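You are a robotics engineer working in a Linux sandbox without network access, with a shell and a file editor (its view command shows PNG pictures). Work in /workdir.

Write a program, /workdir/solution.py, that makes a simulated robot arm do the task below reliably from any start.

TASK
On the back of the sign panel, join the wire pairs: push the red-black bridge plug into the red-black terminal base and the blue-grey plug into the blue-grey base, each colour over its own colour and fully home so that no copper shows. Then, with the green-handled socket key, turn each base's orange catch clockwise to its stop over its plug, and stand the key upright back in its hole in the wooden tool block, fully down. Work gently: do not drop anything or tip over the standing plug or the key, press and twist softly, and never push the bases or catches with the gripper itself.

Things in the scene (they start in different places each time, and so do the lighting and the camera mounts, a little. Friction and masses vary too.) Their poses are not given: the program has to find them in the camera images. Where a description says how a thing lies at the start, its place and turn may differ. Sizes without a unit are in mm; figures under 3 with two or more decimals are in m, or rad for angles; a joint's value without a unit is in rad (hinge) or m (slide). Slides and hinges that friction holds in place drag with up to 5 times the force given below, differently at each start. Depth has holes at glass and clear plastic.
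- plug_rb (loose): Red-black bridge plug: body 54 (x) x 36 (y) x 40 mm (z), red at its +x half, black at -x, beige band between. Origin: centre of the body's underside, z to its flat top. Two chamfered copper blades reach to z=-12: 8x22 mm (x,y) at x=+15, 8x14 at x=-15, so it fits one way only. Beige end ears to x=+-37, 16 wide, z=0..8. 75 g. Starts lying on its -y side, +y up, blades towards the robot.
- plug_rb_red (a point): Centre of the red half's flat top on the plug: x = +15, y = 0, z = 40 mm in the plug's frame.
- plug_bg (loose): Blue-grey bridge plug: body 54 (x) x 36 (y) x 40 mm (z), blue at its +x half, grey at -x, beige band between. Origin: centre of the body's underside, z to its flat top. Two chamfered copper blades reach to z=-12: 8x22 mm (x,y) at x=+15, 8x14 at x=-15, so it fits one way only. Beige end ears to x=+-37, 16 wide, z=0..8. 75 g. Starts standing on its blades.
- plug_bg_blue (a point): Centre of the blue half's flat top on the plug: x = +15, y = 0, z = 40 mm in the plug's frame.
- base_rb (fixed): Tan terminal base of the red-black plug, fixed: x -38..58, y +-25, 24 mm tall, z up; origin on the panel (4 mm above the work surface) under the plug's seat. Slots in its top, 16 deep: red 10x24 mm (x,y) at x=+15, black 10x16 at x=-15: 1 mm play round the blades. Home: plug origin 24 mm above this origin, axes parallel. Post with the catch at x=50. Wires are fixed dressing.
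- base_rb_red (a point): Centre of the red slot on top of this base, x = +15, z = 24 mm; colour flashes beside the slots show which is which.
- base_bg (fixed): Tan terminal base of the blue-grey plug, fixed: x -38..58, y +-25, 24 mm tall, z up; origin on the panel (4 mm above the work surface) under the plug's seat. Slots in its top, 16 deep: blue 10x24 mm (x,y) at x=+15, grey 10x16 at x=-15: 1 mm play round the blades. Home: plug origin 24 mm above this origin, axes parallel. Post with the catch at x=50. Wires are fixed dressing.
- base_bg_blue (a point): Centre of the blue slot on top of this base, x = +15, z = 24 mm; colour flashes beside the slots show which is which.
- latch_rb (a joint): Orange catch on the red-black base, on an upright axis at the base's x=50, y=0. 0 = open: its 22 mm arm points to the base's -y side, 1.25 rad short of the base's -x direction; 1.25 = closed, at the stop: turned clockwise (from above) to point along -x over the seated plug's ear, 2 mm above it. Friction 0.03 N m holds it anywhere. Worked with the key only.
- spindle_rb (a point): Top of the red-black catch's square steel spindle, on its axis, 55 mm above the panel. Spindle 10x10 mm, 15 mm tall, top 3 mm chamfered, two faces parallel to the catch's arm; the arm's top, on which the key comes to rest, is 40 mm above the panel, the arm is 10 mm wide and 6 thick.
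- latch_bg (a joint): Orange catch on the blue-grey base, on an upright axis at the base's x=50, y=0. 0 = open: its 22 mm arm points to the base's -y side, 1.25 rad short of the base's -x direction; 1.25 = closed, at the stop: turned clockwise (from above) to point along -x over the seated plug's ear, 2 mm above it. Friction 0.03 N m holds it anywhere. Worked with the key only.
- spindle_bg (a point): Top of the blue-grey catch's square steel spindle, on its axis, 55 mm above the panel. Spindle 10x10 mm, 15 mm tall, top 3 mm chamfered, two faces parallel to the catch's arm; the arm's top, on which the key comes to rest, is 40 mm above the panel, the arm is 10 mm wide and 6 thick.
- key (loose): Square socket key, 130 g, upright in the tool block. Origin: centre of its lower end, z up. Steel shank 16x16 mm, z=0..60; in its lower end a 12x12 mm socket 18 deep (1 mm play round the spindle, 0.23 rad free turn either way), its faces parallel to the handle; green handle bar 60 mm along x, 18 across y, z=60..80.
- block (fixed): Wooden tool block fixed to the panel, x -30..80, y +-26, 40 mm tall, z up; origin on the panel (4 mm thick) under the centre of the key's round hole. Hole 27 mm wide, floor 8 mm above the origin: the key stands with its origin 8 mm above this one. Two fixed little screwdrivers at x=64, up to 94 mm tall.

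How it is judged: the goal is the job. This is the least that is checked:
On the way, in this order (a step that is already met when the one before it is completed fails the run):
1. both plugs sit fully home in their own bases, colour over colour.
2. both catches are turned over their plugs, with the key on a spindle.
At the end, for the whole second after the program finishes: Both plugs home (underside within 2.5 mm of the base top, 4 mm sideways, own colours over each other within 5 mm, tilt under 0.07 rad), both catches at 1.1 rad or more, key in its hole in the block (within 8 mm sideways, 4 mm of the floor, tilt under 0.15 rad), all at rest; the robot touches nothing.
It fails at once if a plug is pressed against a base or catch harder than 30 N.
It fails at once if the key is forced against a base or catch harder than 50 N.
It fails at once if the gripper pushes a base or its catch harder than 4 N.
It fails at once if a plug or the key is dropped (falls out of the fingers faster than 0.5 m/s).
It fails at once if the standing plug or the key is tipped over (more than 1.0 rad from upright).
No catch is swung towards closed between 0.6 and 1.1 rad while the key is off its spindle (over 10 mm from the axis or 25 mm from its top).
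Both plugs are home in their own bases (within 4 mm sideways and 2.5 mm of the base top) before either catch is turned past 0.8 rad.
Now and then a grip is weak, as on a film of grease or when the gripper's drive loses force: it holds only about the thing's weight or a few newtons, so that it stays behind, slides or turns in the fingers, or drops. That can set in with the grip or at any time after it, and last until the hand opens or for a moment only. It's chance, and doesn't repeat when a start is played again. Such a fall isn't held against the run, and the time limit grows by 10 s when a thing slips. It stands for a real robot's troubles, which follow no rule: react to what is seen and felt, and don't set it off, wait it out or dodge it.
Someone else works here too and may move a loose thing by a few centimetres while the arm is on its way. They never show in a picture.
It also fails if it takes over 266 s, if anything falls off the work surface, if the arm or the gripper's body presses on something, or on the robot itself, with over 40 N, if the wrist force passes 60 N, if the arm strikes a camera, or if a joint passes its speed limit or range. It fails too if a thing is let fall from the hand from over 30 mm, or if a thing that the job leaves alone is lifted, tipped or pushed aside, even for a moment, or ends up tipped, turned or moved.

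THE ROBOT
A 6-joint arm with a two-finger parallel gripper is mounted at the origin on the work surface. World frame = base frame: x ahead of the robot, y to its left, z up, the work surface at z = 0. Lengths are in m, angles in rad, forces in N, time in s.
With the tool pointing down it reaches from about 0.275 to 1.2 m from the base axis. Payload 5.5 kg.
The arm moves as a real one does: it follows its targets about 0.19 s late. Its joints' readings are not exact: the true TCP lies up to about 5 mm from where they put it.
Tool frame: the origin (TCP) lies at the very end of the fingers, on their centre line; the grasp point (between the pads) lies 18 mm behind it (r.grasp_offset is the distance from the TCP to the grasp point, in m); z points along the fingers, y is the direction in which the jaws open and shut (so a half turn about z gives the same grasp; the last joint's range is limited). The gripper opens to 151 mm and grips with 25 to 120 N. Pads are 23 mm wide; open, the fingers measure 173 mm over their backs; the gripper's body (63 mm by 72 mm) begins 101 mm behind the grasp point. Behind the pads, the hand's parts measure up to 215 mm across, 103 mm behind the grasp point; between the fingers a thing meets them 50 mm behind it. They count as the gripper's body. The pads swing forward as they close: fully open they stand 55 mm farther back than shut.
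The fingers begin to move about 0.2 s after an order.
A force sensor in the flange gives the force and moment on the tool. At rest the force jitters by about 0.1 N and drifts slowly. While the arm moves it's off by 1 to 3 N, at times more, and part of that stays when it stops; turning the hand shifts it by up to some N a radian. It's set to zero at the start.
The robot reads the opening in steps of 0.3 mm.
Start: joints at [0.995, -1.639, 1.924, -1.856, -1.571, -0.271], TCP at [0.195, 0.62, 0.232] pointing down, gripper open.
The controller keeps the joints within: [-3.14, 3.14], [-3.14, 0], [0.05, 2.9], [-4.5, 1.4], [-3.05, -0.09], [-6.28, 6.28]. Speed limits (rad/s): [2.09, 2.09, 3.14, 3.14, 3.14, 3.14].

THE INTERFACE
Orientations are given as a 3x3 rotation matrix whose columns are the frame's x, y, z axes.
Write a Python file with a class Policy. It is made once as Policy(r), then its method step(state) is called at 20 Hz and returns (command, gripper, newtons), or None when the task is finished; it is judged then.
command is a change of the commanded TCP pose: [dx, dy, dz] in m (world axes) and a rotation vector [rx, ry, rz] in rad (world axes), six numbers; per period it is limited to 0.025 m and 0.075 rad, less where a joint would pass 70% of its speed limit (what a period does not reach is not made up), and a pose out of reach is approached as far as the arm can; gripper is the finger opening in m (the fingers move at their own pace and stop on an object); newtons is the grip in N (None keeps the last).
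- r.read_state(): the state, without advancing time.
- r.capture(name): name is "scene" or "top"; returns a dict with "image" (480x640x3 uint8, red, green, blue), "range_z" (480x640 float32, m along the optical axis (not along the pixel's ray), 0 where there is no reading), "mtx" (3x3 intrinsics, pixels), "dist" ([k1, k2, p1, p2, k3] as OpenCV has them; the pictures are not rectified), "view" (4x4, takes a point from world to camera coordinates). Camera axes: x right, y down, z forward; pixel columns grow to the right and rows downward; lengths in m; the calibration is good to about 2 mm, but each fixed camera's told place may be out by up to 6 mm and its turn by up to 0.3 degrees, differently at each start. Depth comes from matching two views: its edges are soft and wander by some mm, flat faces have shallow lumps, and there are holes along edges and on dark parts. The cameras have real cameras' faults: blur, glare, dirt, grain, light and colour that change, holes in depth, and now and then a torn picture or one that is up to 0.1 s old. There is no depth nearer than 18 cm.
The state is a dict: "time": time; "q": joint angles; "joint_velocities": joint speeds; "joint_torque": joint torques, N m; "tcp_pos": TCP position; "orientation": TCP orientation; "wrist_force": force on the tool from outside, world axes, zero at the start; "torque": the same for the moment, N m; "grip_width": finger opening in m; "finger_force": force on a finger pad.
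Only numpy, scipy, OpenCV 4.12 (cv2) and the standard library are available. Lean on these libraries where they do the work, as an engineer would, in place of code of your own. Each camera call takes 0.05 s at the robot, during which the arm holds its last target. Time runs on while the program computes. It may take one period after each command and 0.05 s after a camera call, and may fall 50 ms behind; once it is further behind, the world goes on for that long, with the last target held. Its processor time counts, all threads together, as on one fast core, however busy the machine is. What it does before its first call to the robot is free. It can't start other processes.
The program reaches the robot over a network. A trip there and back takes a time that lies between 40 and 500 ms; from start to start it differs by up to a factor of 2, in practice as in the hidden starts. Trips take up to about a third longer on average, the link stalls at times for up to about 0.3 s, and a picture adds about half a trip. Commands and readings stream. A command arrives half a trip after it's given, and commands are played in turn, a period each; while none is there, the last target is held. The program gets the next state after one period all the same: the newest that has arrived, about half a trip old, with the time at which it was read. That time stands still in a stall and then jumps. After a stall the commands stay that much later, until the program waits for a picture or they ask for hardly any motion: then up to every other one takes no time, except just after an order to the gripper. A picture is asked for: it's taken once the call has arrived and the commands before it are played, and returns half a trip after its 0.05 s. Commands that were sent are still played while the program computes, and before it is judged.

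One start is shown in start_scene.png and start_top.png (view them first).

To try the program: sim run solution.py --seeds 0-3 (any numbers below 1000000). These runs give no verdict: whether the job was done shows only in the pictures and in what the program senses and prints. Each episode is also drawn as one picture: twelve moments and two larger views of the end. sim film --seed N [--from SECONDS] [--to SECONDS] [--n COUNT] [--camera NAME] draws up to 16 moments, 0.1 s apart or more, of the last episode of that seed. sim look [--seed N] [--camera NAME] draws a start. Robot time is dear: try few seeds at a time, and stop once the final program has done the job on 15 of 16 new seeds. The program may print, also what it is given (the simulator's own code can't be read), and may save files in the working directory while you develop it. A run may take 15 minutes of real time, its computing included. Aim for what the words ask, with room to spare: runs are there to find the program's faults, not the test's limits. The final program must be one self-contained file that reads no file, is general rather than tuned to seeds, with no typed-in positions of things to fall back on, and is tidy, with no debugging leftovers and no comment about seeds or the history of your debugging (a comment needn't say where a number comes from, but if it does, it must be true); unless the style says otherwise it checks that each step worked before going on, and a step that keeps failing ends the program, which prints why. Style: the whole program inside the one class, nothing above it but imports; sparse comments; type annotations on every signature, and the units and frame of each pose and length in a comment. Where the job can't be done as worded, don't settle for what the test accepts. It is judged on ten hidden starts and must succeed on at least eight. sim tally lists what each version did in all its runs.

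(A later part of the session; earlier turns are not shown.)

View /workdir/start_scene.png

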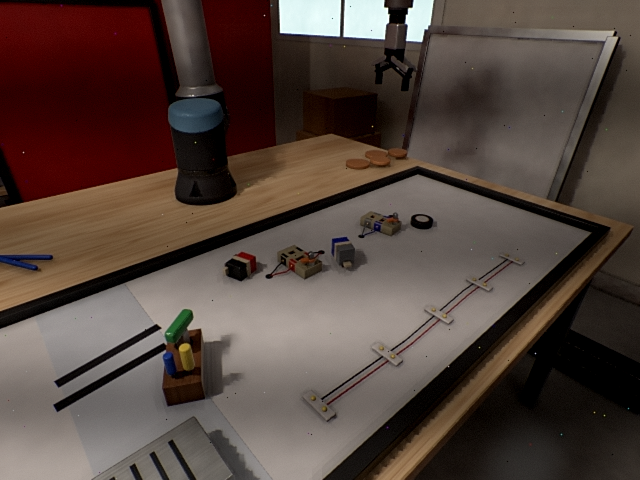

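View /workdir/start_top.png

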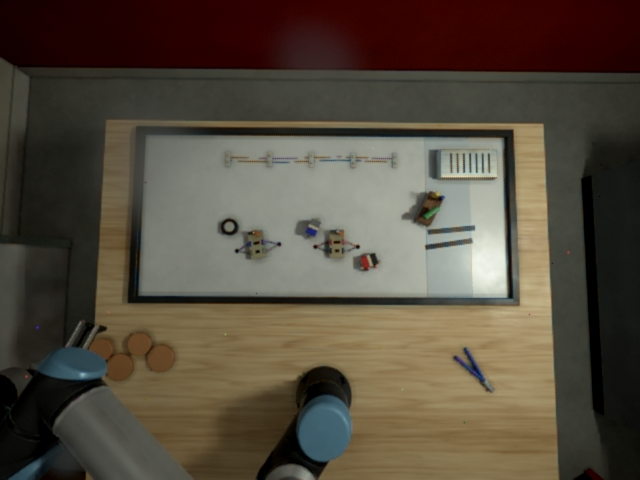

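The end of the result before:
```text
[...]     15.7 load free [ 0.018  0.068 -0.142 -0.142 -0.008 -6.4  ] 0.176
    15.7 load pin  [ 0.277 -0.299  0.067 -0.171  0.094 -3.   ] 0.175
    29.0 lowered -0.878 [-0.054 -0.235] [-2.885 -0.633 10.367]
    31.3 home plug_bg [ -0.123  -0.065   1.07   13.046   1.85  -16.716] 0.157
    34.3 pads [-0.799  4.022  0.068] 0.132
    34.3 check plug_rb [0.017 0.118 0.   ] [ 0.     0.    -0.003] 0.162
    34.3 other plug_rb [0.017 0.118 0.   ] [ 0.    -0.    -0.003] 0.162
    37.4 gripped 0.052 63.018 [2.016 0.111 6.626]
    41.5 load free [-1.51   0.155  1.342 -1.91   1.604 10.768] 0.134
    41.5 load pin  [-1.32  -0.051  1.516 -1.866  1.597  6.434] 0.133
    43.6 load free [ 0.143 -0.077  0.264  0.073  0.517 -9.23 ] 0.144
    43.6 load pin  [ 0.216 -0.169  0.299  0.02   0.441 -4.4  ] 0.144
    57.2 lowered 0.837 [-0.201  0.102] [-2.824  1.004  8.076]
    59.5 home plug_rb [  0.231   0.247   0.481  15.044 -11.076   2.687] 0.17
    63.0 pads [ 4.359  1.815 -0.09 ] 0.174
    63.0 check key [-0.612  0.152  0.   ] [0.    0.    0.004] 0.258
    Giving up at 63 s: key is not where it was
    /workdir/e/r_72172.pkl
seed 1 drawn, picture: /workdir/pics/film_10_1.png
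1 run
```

View /workdir/pics/film_10_1.png

```bash
cd /workdir; cat > lg.py <<'E'
import pickle,sys,numpy as np
from scipy.spatial.transform import Rotation as R
np.set_printoptions(precision=2,suppress=True,linewidth=220)
log,shots=pickle.load(open(sys.argv[1],'rb'))
if len(sys.argv)==2:
    last=None
    for l in log:
        if l['what']!=last: print('%.1f %s'%(l['time'],l['what']),end=' | ');last=l['what']
else:
    a,b,k=map(float,sys.argv[2:5])
    for l in [l for l in log if a<=l['time']<=b][::int(k)]:
        T=l['target'];print('%.2f'%l['time'],l['what'].split('/')[-1],l['tcp_pos']*1000,(T[:3,3]-l['tcp_pos'])*1000,'F',l['wrist_force']-l['zero'],'q6 %.3f lead %.4f Tz %.3f j %.3f w %.1f ff %.0f'%(l['q'][5],R.from_matrix(T[:3,:3]@l['orientation'].T).as_rotvec()[2],l['torque'][2],l['joint_torque'][5],l['grip_width']*1000,l['finger_force']))
E
python3 lg.py e/r_72172.pkl; echo; python3 lg.py e/r_72172.pkl 9 11.6 2;  python3 lg.py e/r_72172.pkl 16.5 31 5;python3 lg.py e/r_72172.pkl 54 58.5 3
```

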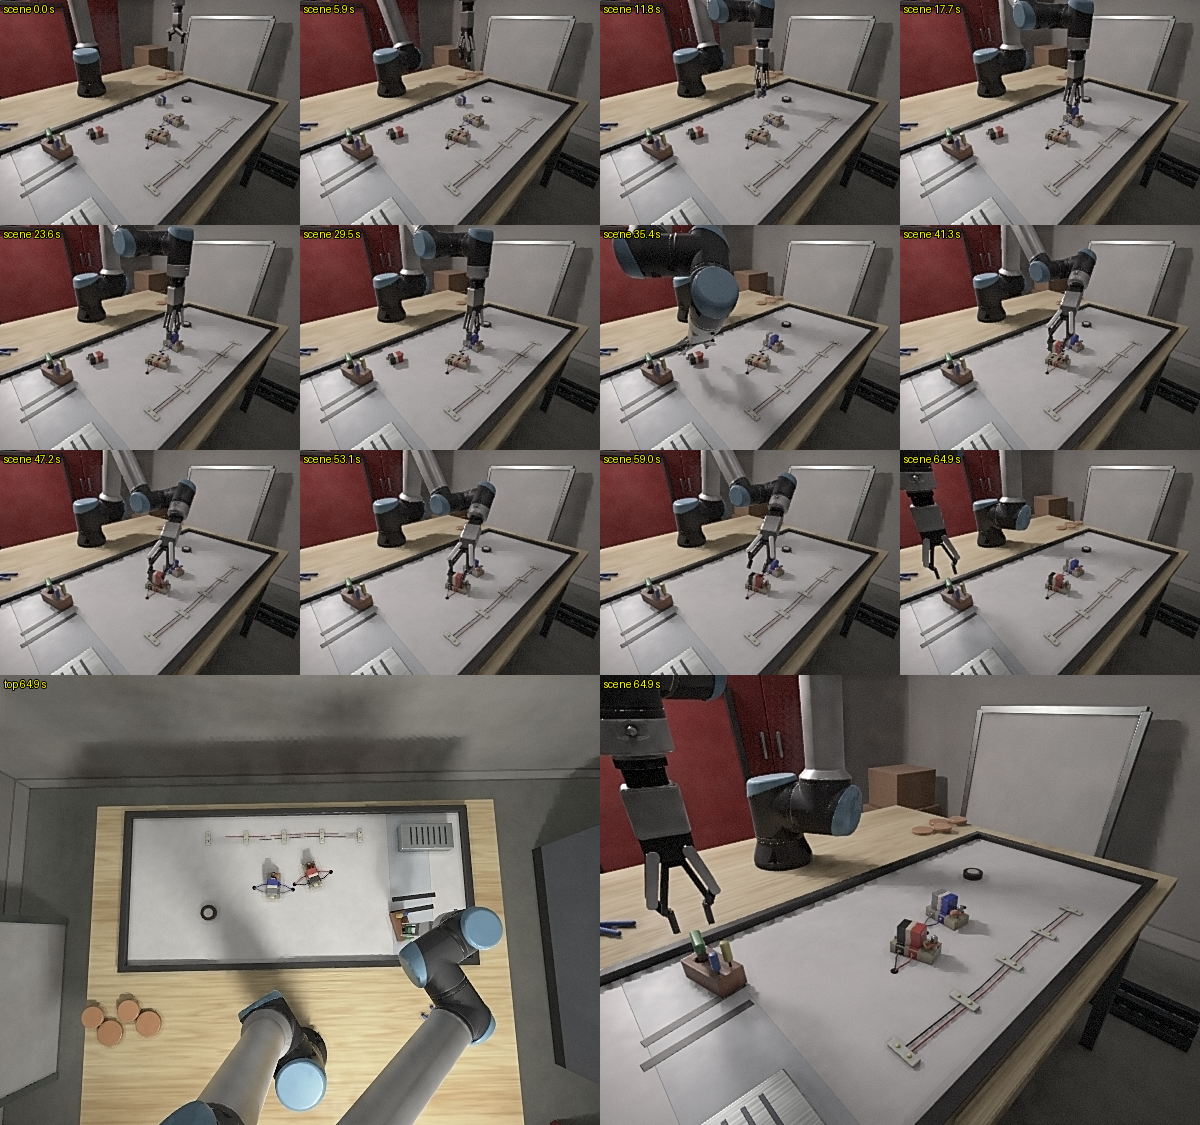

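```text
0.0  | 4.2 seat_plug/pick/travel/move/glide | 6.7 seat_plug/pick/travel/move/settle | 7.4 seat_plug/pick/move/glide | 9.1 seat_plug/pick/move/settle | 9.7 seat_plug/pick/tare | 9.9 seat_plug/pick/fingers | 10.7 seat_plug/pick/relax | 10.8 seat_plug/pick/lift/glide | 11.3 seat_plug/insert/aim/travel/move/glide | 13.5 seat_plug/insert/aim/travel/move/settle | 14.1 seat_plug/insert/aim/move/glide | 15.1 seat_plug/insert/aim/move/settle | 15.7 seat_plug/insert/move/glide | 16.4 seat_plug/insert/move/settle | 16.9 seat_plug/insert/tare | 17.1 seat_plug/insert/lower | 29.0 seat_plug/insert/relax | 29.4 seat_plug/release/fingers | 29.9 seat_plug/release/lift/glide | 30.7 seat_plug/settle | 31.3 seat_plug/pick/travel/move/glide | 33.7 seat_plug/pick/travel/move/settle | 34.3 seat_plug/pick/move/glide | 35.9 seat_plug/pick/move/settle | 36.4 seat_plug/pick/tare | 36.6 seat_plug/pick/fingers | 37.4 seat_plug/pick/relax | 37.5 seat_plug/pick/lift/glide | 38.0 seat_plug/insert/aim/travel/move/glide | 40.9 seat_plug/insert/aim/travel/move/settle | 41.5 seat_plug/insert/aim/move/glide | 43.0 seat_plug/insert/aim/move/settle | 43.6 seat_plug/insert/move/glide | 44.8 seat_plug/insert/move/settle | 45.3 seat_plug/insert/tare | 45.5 seat_plug/insert/lower | 57.2 seat_plug/insert/relax | 57.6 seat_plug/release/fingers | 58.1 seat_plug/release/lift/glide | 58.9 seat_plug/settle | 59.5 close_catch/pick/travel/move/glide | 62.5 close_catch/pick/travel/move/settle | 63.0  | 
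9.02 glide [456.12 187.43  57.2 ] [ -0.12   0.01 -26.2 ] F [ 0.16 -0.28 -0.42] q6 -1.276 lead -0.0000 Tz -0.002 j -0.002 w 62.2 ff 0
9.12 settle [456.09 187.43  49.65] [ -0.09   0.01 -18.82] F [0.02 0.08 0.5 ] q6 -1.276 lead -0.0000 Tz -0.001 j -0.002 w 62.2 ff 0
9.22 settle [456.03 187.43  42.6 ] [ -0.03   0.01 -11.77] F [0.58 0.42 0.58] q6 -1.276 lead 0.0000 Tz 0.009 j -0.001 w 62.2 ff 0
9.32 settle [455.94 187.43  36.86] [ 0.05  0.01 -6.03] F [ 0.26  0.55 -0.39] q6 -1.276 lead 0.0000 Tz 0.004 j -0.002 w 62.2 ff 0
9.42 settle [455.89 187.42  33.25] [ 0.11  0.01 -2.42] F [ 0.13  0.51 -0.44] q6 -1.276 lead 0.0000 Tz -0.006 j 0.008 w 62.2 ff 0
9.52 settle [455.9  187.43  31.66] [ 0.1   0.01 -0.83] F [0.3  0.29 0.22] q6 -1.276 lead 0.0000 Tz 0.000 j 0.003 w 62.2 ff 0
9.62 settle [455.94 187.44  31.1 ] [ 0.05  0.   -0.27] F [0.32 0.51 0.43] q6 -1.276 lead 0.0000 Tz -0.004 j 0.000 w 62.2 ff 0
9.72 tare [455.98 187.44  30.92] [ 0.02 -0.   -0.09] F [0.58 0.31 0.41] q6 -1.276 lead -0.0000 Tz 0.004 j -0.005 w 62.2 ff 0
9.82 tare [455.98 187.44  30.86] [ 0.01  0.   -0.03] F [0.37 0.42 0.41] q6 -1.276 lead -0.0000 Tz 0.001 j -0.001 w 62.2 ff 0
9.92 fingers [455.99 187.44  30.84] [ 0.01 -0.   -0.01] F [-0.21 -0.19 -0.1 ] q6 -1.276 lead -0.0000 Tz -0.002 j 0.000 w 62.2 ff 0
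10.02 fingers [455.99 187.44  30.83] [ 0. -0. -0.] F [-0.19  0.2  -0.22] q6 -1.276 lead -0.0000 Tz -0.002 j 0.005 w 62.2 ff 0
10.12 fingers [456.   187.44  30.84] [-0. -0. -0.] F [-0.22 -0.02 -0.29] q6 -1.276 lead -0.0000 Tz 0.001 j -0.001 w 62.2 ff 0
10.22 fingers [456.   187.44  30.84] [-0.    0.   -0.01] F [ 0.02  0.12 -0.33] q6 -1.276 lead 0.0000 Tz 0.001 j -0.005 w 62.2 ff 0
10.32 fingers [455.99 187.43  30.83] [0. 0. 0.] F [-0.07 -0.06 -0.07] q6 -1.276 lead 0.0000 Tz 0.004 j 0.001 w 59.5 ff 0
10.42 fingers [455.99 187.44  30.83] [ 0. -0.  0.] F [-0.01  0.31 -0.24] q6 -1.276 lead -0.0000 Tz -0.006 j 0.001 w 43.7 ff 0
10.52 fingers [456.41 187.45  31.21] [-0.42 -0.01 -0.37] F [-2.02 -0.12  6.62] q6 -1.276 lead -0.0000 Tz -0.008 j -0.002 w 33.9 ff 60
10.62 fingers [456.39 187.45  31.19] [-0.39 -0.01 -0.36] F [-1.49  0.31  6.98] q6 -1.276 lead -0.0000 Tz -0.003 j 0.000 w 33.9 ff 60
10.72 relax [456.39 187.45  31.19] [-0.4  -0.01 -0.36] F [-1.83  0.06  6.84] q6 -1.276 lead -0.0000 Tz -0.001 j 0.007 w 33.9 ff 60
10.82 glide [456.38 187.45  31.19] [-0.39 -0.01  3.81] F [-1.59  0.16  6.85] q6 -1.276 lead -0.0000 Tz 0.002 j 0.002 w 33.9 ff 60
10.92 glide [456.38 187.45  31.19] [-0.39 -0.01 13.73] F [-1.64  0.04  6.71] q6 -1.276 lead -0.0000 Tz -0.007 j 0.001 w 33.9 ff 60
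11.02 glide [456.39 187.45  31.19] [-0.39 -0.01 25.57] F [-1.65  0.11  6.98] q6 -1.276 lead -0.0000 Tz -0.004 j 0.003 w 33.9 ff 60
11.12 glide [456.19 187.44  31.41] [-0.2   0.   35.26] F [-0.07  0.04 -1.43] q6 -1.276 lead 0.0000 Tz 0.004 j 0.002 w 33.9 ff 61
11.22 glide [455.7  187.42  34.18] [ 0.29  0.02 36.66] F [-0.18  0.27 -1.86] q6 -1.276 lead 0.0000 Tz 0.000 j -0.001 w 33.9 ff 61
11.32 glide [455.74 187.42  41.4 ] [ 0.26  0.02 30.81] F [-0.21  1.58 -1.66] q6 -1.276 lead 0.0000 Tz -0.003 j 0.003 w 33.9 ff 61
11.42 glide [455.93 187.43  51.33] [ 0.06  0.01 29.57] F [ 0.32  0.21 -2.26] q6 -1.276 lead 0.0000 Tz -0.003 j 0.002 w 33.9 ff 61
11.52 glide [456.14 187.45  60.95] [-0.15 -0.01 31.51] F [ 0.14 -0.65 -0.92] q6 -1.276 lead -0.0000 Tz -0.007 j -0.001 w 33.9 ff 61
16.52 settle [614.65  98.26  60.65] [ 0.    0.16 -3.31] F [-8.46 -0.08 -1.25] q6 -0.062 lead 0.0000 Tz -0.044 j 0.002 w 33.9 ff 61
16.77 settle [614.52  98.43  57.85] [ 0.12 -0.   -0.51] F [-8.13 -0.27 -1.15] q6 -0.062 lead -0.0000 Tz -0.051 j -0.009 w 33.9 ff 61
17.02 tare [614.56  98.43  57.3 ] [ 0.09 -0.01  0.04] F [-8.53 -0.09 -1.05] q6 -0.062 lead -0.0000 Tz -0.043 j 0.005 w 33.9 ff 61
17.27 lower [614.56  98.43  57.27] [ 0.08 -0.01 -0.53] F [-0.17  0.21  0.45] q6 -0.062 lead -0.0000 Tz -0.040 j 0.004 w 33.9 ff 61
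17.52 lower [614.57  98.43  57.1 ] [ 0.08 -0.01 -0.6 ] F [0.25 0.   0.38] q6 -0.062 lead -0.0000 Tz -0.043 j -0.007 w 33.9 ff 61
17.77 lower [614.57  98.43  56.66] [ 0.08 -0.01 -0.6 ] F [0.03 0.24 0.18] q6 -0.062 lead 0.0000 Tz -0.044 j -0.007 w 33.9 ff 61
18.02 lower [614.57  98.43  56.32] [ 0.07 -0.01 -0.6 ] F [0.14 0.3  0.14] q6 -0.062 lead -0.0000 Tz -0.040 j -0.004 w 33.9 ff 61
18.27 lower [614.57  98.43  55.94] [ 0.08 -0.01 -0.6 ] F [0.31 0.03 0.17] q6 -0.062 lead -0.0000 Tz -0.046 j 0.007 w 33.9 ff 61
18.52 lower [614.58  98.43  55.57] [ 0.07 -0.01 -0.6 ] F [-0.05  0.17  0.49] q6 -0.062 lead 0.0000 Tz -0.042 j 0.004 w 33.9 ff 61
18.77 lower [614.57  98.43  55.2 ] [ 0.08 -0.01 -0.6 ] F [ 0.02 -0.07  0.14] q6 -0.062 lead 0.0000 Tz -0.045 j -0.001 w 33.9 ff 61
19.02 lower [614.57  98.43  54.82] [ 0.08 -0.01 -0.6 ] F [-0.03 -0.16  0.46] q6 -0.062 lead 0.0000 Tz -0.041 j -0.004 w 33.9 ff 61
19.27 lower [614.56  98.43  54.45] [ 0.08 -0.01 -0.6 ] F [ 0.28 -0.27  0.06] q6 -0.062 lead -0.0000 Tz -0.047 j 0.001 w 33.9 ff 61
19.52 lower [614.57  98.43  54.08] [ 0.08 -0.01 -0.6 ] F [ 0.25 -0.51 -0.02] q6 -0.062 lead -0.0000 Tz -0.052 j -0.001 w 33.9 ff 61
19.77 lower [614.64  98.42  53.76] [ 0.01  0.   -0.6 ] F [ 0.47 -0.44  0.38] q6 -0.062 lead 0.0000 Tz -0.044 j -0.000 w 33.9 ff 61
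20.02 lower [614.71  98.38  53.44] [-0.06  0.04 -0.6 ] F [ 0.72 -0.45  0.32] q6 -0.062 lead 0.0000 Tz -0.038 j 0.001 w 33.9 ff 61
20.27 lower [614.73  98.37  53.14] [-0.08  0.05 -0.6 ] F [ 0.85 -0.39  0.59] q6 -0.062 lead 0.0000 Tz -0.031 j 0.009 w 33.9 ff 61
20.52 lower [614.74  98.36  52.83] [-0.08  0.06 -0.6 ] F [ 1.06 -0.62  0.45] q6 -0.062 lead 0.0000 Tz -0.031 j 0.014 w 33.9 ff 61
20.77 lower [614.75  98.35  52.53] [-0.09  0.06 -0.6 ] F [ 0.85 -0.8   0.61] q6 -0.062 lead 0.0000 Tz -0.034 j 0.008 w 33.9 ff 61
21.02 lower [614.76  98.34  52.23] [-0.09  0.06 -0.6 ] F [ 0.94 -0.95  0.59] q6 -0.062 lead 0.0000 Tz -0.031 j 0.015 w 33.9 ff 61
21.27 lower [614.76  98.34  51.93] [-0.08  0.06 -0.6 ] F [ 1.02 -0.73  0.7 ] q6 -0.062 lead 0.0000 Tz -0.024 j 0.012 w 33.9 ff 61
21.52 lower [614.76  98.32  51.62] [-0.08  0.07 -0.6 ] F [ 0.92 -0.81  0.73] q6 -0.062 lead 0.0000 Tz -0.023 j 0.016 w 33.9 ff 61
21.77 lower [614.77  98.32  51.33] [-0.08  0.06 -0.6 ] F [ 0.83 -0.79  0.85] q6 -0.062 lead 0.0000 Tz -0.023 j 0.019 w 33.9 ff 61
22.02 lower [614.78  98.31  51.02] [-0.09  0.07 -0.6 ] F [ 0.67 -0.83  0.82] q6 -0.062 lead 0.0000 Tz -0.020 j 0.024 w 33.9 ff 61
22.27 lower [614.79  98.3   50.72] [-0.09  0.07 -0.6 ] F [ 1.14 -1.04  0.91] q6 -0.062 lead 0.0000 Tz -0.019 j 0.024 w 33.9 ff 61
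22.52 lower [614.79  98.29  50.41] [-0.08  0.07 -0.6 ] F [ 0.64 -1.08  0.91] q6 -0.062 lead 0.0000 Tz -0.013 j 0.014 w 33.9 ff 61
22.77 lower [614.8   98.28  50.11] [-0.09  0.08 -0.6 ] F [ 1.06 -0.67  0.75] q6 -0.062 lead 0.0000 Tz -0.015 j 0.018 w 33.9 ff 61
23.02 lower [614.8   98.27  49.8 ] [-0.08  0.08 -0.6 ] F [ 0.64 -0.76  1.05] q6 -0.062 lead 0.0000 Tz -0.022 j 0.017 w 33.9 ff 61
23.27 lower [614.81  98.26  49.5 ] [-0.08  0.09 -0.6 ] F [ 0.66 -0.72  1.02] q6 -0.062 lead 0.0000 Tz -0.016 j 0.013 w 33.9 ff 61
23.52 lower [614.81  98.26  49.19] [-0.08  0.09 -0.6 ] F [ 0.79 -0.72  1.06] q6 -0.062 lead 0.0000 Tz -0.012 j 0.018 w 33.9 ff 61
23.77 lower [614.81  98.25  48.89] [-0.08  0.09 -0.6 ] F [ 0.87 -0.65  1.07] q6 -0.062 lead 0.0000 Tz -0.014 j 0.025 w 33.9 ff 61
24.02 lower [614.82  98.24  48.59] [-0.08  0.09 -0.6 ] F [ 1.03 -0.57  0.78] q6 -0.062 lead 0.0000 Tz -0.008 j 0.021 w 33.9 ff 61
24.27 lower [614.82  98.24  48.28] [-0.08  0.1  -0.6 ] F [ 0.79 -0.88  1.16] q6 -0.062 lead 0.0000 Tz -0.010 j 0.023 w 33.9 ff 61
24.52 lower [614.82  98.23  47.97] [-0.07  0.1  -0.6 ] F [ 0.93 -0.74  0.59] q6 -0.062 lead 0.0000 Tz -0.013 j 0.022 w 33.9 ff 61
24.77 lower [614.83  98.22  47.67] [-0.07  0.1  -0.6 ] F [ 1.06 -0.85  0.93] q6 -0.062 lead 0.0000 Tz -0.015 j 0.025 w 33.9 ff 61
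25.02 lower [614.83  98.22  47.36] [-0.07  0.1  -0.6 ] F [ 0.93 -0.83  0.99] q6 -0.062 lead 0.0000 Tz -0.023 j 0.024 w 33.9 ff 61
25.27 lower [614.84  98.2   47.06] [-0.08  0.11 -0.6 ] F [ 0.78 -0.99  1.14] q6 -0.062 lead 0.0000 Tz -0.007 j 0.030 w 33.9 ff 61
25.52 lower [614.84  98.2   46.76] [-0.07  0.11 -0.6 ] F [ 0.83 -0.88  0.82] q6 -0.062 lead 0.0000 Tz -0.012 j 0.028 w 33.9 ff 61
25.77 lower [614.84  98.19  46.44] [-0.07  0.11 -0.6 ] F [ 0.86 -0.9   1.01] q6 -0.062 lead 0.0000 Tz -0.008 j 0.027 w 33.9 ff 61
26.02 lower [614.85  98.19  46.14] [-0.07  0.11 -0.6 ] F [ 0.83 -0.83  0.69] q6 -0.062 lead 0.0000 Tz -0.008 j 0.023 w 33.9 ff 61
26.27 lower [614.85  98.18  45.83] [-0.06  0.11 -0.6 ] F [ 1.02 -0.92  0.91] q6 -0.062 lead 0.0000 Tz -0.008 j 0.029 w 33.9 ff 61
26.52 lower [614.86  98.18  45.52] [-0.06  0.1  -0.6 ] F [ 0.6  -0.88  0.65] q6 -0.062 lead 0.0000 Tz -0.005 j 0.026 w 33.9 ff 61
26.77 lower [614.86  98.17  45.22] [-0.06  0.1  -0.6 ] F [ 0.59 -1.15  0.77] q6 -0.062 lead 0.0000 Tz -0.011 j 0.027 w 33.9 ff 61
27.02 lower [614.86  98.18  44.9 ] [-0.06  0.09 -0.6 ] F [ 0.81 -0.98  0.59] q6 -0.062 lead 0.0000 Tz -0.014 j 0.019 w 33.9 ff 61
27.27 lower [614.86  98.16  44.59] [-0.05  0.1  -0.6 ] F [ 0.92 -0.99  0.59] q6 -0.062 lead 0.0000 Tz -0.009 j 0.029 w 33.9 ff 61
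27.52 lower [614.87  98.15  44.28] [-0.06  0.1  -0.6 ] F [ 0.36 -1.15  0.63] q6 -0.062 lead 0.0000 Tz -0.012 j 0.026 w 33.9 ff 61
27.77 lower [614.87  98.15  43.96] [-0.05  0.09 -0.6 ] F [ 0.48 -1.04  0.87] q6 -0.062 lead 0.0000 Tz -0.018 j 0.020 w 33.9 ff 61
28.02 lower [614.98  98.14  43.81] [-0.16  0.11 -0.56] F [-1.06 -0.78  5.21] q6 -0.062 lead 0.0000 Tz -0.014 j 0.032 w 33.9 ff 61
28.27 lower [615.05  98.12  43.73] [-0.28  0.11 -0.5 ] F [-3.97 -1.15 10.92] q6 -0.062 lead 0.0000 Tz 0.001 j 0.049 w 33.9 ff 62
28.52 lower [615.06  98.12  43.71] [-0.37  0.09 -0.46] F [-4.71 -0.82 12.33] q6 -0.062 lead -0.0000 Tz 0.007 j 0.053 w 33.9 ff 62
28.77 lower [615.05  98.11  43.72] [-0.43  0.08 -0.44] F [-4.06 -1.06 11.31] q6 -0.062 lead -0.0000 Tz 0.003 j 0.048 w 33.9 ff 62
29.02 relax [615.02  98.1   43.72] [-0.44  0.08 -0.39] F [-2.61 -0.34  9.96] q6 -0.062 lead -0.0000 Tz -0.006 j 0.033 w 33.9 ff 62
29.27 relax [615.01  98.1   43.75] [-0.46  0.08 -0.31] F [-1.7  -0.21  8.76] q6 -0.062 lead -0.0000 Tz -0.011 j 0.028 w 33.9 ff 62
29.52 fingers [614.96  98.11  43.77] [-0.42  0.07 -0.31] F [-0.53 -0.3   6.61] q6 -0.062 lead -0.0000 Tz -0.021 j 0.018 w 33.9 ff 61
29.77 fingers [614.93  98.11  43.79] [-0.38  0.07 -0.34] F [ 0.01 -0.14  5.16] q6 -0.062 lead 0.0000 Tz -0.031 j 0.007 w 33.9 ff 61
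30.02 glide [614.55  98.18  43.46] [0.   0.   6.24] F [ 0.31 -0.09  0.88] q6 -0.062 lead 0.0000 Tz -0.032 j 0.003 w 50.1 ff 0
30.27 glide [614.48  98.19  43.68] [ 0.07 -0.01 32.77] F [0.38 0.02 0.44] q6 -0.062 lead -0.0000 Tz -0.032 j 0.003 w 50.1 ff 0
30.52 glide [614.39  98.19  55.52] [ 0.16 -0.01 45.02] F [ 0.13 -0.48 -0.3 ] q6 -0.062 lead 0.0000 Tz -0.038 j -0.002 w 50.1 ff 0
30.77 settle [614.7   98.16  81.97] [-0.15  0.02 21.48] F [-1.58 -0.    0.92] q6 -0.062 lead -0.0000 Tz -0.037 j -0.001 w 50.1 ff 0
54.04 lower [656.66 -64.42  51.72] [ 0.05 -0.02 -0.6 ] F [-0.37 -0.17  0.09] q6 1.209 lead -0.0000 Tz -0.163 j 0.007 w 52.1 ff 63
54.19 lower [656.67 -64.42  51.5 ] [ 0.05 -0.02 -0.6 ] F [-0.15 -0.11 -0.28] q6 1.209 lead -0.0000 Tz -0.167 j -0.002 w 52.1 ff 63
54.34 lower [656.66 -64.43  51.27] [ 0.05 -0.01 -0.6 ] F [-0.26  0.21  0.09] q6 1.209 lead -0.0000 Tz -0.162 j 0.003 w 52.1 ff 63
54.49 lower [656.66 -64.42  51.05] [ 0.05 -0.02 -0.6 ] F [-0.48 -0.18 -0.22] q6 1.209 lead -0.0000 Tz -0.163 j -0.001 w 52.1 ff 63
54.64 lower [656.67 -64.42  50.84] [ 0.04 -0.02 -0.6 ] F [-0.16 -0.14 -0.13] q6 1.209 lead -0.0000 Tz -0.170 j 0.001 w 52.1 ff 63
54.79 lower [656.66 -64.42  50.6 ] [ 0.05 -0.02 -0.6 ] F [-0.25  0.05 -0.25] q6 1.209 lead -0.0000 Tz -0.167 j 0.004 w 52.1 ff 63
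54.94 lower [656.66 -64.42  50.39] [ 0.05 -0.02 -0.6 ] F [-0.16 -0.02 -0.36] q6 1.209 lead -0.0000 Tz -0.162 j 0.004 w 52.1 ff 63
55.09 lower [656.66 -64.43  50.17] [ 0.05 -0.01 -0.6 ] F [-0.33  0.09 -0.34] q6 1.209 lead -0.0000 Tz -0.160 j 0.003 w 52.1 ff 63
55.24 lower [656.66 -64.42  49.94] [ 0.05 -0.01 -0.6 ] F [-0.11  0.33 -0.54] q6 1.209 lead -0.0000 Tz -0.167 j -0.002 w 52.1 ff 63
55.38 lower [656.67 -64.42  49.74] [ 0.05 -0.02 -0.6 ] F [-0.36  0.29 -0.08] q6 1.209 lead -0.0000 Tz -0.163 j -0.001 w 52.1 ff 63
55.54 lower [656.66 -64.43  49.5 ] [ 0.05 -0.01 -0.6 ] F [-0.28  0.31 -0.09] q6 1.209 lead -0.0000 Tz -0.155 j 0.005 w 52.1 ff 63
55.69 lower [656.66 -64.43  49.28] [ 0.05 -0.01 -0.6 ] F [-0.07  0.05 -0.3 ] q6 1.209 lead -0.0000 Tz -0.160 j 0.002 w 52.1 ff 63
55.84 lower [656.66 -64.42  49.06] [ 0.05 -0.01 -0.6 ] F [-0.2   0.26 -0.29] q6 1.209 lead -0.0000 Tz -0.161 j -0.006 w 52.1 ff 63
55.99 lower [656.66 -64.42  48.83] [ 0.05 -0.02 -0.6 ] F [-0.05  0.3  -0.11] q6 1.209 lead -0.0000 Tz -0.158 j -0.000 w 52.1 ff 63
56.14 lower [656.72 -64.47  48.74] [-0.01  0.03 -0.6 ] F [-0.94  0.61  2.26] q6 1.209 lead 0.0000 Tz -0.367 j 0.056 w 52.1 ff 63
56.29 lower [656.79 -64.52  48.69] [-0.09  0.09 -0.59] F [-2.29  1.08  4.75] q6 1.209 lead 0.0000 Tz -0.596 j 0.116 w 52.1 ff 63
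56.44 lower [656.87 -64.56  48.66] [-0.19  0.15 -0.59] F [-2.91  1.6   6.72] q6 1.209 lead 0.0001 Tz -0.785 j 0.142 w 52.1 ff 63
56.59 lower [656.89 -64.58  48.65] [-0.25  0.18 -0.59] F [-3.32  1.88  8.04] q6 1.209 lead 0.0001 Tz -0.923 j 0.169 w 52.1 ff 63
56.74 lower [656.9  -64.58  48.64] [-0.29  0.2  -0.6 ] F [-3.62  2.24  8.49] q6 1.209 lead 0.0001 Tz -0.981 j 0.177 w 52.1 ff 63
56.89 lower [656.89 -64.58  48.63] [-0.31  0.21 -0.6 ] F [-3.53  1.97  8.72] q6 1.209 lead 0.0001 Tz -0.963 j 0.179 w 52.1 ff 63
57.04 lower [656.88 -64.57  48.63] [-0.34  0.23 -0.61] F [-3.15  1.55  8.69] q6 1.209 lead 0.0001 Tz -0.891 j 0.174 w 52.1 ff 63
57.19 lower [656.87 -64.56  48.63] [-0.36  0.22 -0.63] F [-2.74  1.44  7.99] q6 1.209 lead 0.0001 Tz -0.807 j 0.170 w 52.1 ff 63
57.34 relax [656.86 -64.55  48.64] [-0.37  0.22 -0.58] F [-2.44  1.09  7.83] q6 1.209 lead 0.0001 Tz -0.730 j 0.160 w 52.1 ff 63
57.49 relax [656.85 -64.54  48.64] [-0.38  0.22 -0.53] F [-2.31  0.65  7.81] q6 1.209 lead 0.0001 Tz -0.658 j 0.158 w 52.1 ff 63
57.64 fingers [656.84 -64.53  48.65] [-0.38  0.21 -0.5 ] F [-1.69  0.5   7.17] q6 1.209 lead 0.0001 Tz -0.552 j 0.147 w 52.1 ff 63
57.79 fingers [656.82 -64.52  48.67] [-0.36  0.2  -0.52] F [-0.73 -0.02  6.35] q6 1.209 lead 0.0001 Tz -0.407 j 0.125 w 52.1 ff 63
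57.94 fingers [656.81 -64.5   48.68] [-0.35  0.19 -0.53] F [-0.23 -0.31  5.46] q6 1.210 lead 0.0001 Tz -0.265 j 0.098 w 52.1 ff 63
58.09 fingers [656.75 -64.43  48.55] [-0.28  0.11 -0.4 ] F [-0.43  0.29  0.01] q6 1.210 lead 0.0001 Tz -0.200 j -0.007 w 54.8 ff 0
58.24 glide [656.46 -64.32  48.16] [-0.    0.    6.23] F [0.   0.15 0.32] q6 1.210 lead 0.0000 Tz -0.161 j -0.007 w 57.1 ff 0
58.39 glide [656.45 -64.31  48.14] [ 0.01 -0.   21.12] F [-0.05  0.27  0.35] q6 1.210 lead -0.0000 Tz -0.163 j -0.001 w 57.1 ff 0
```

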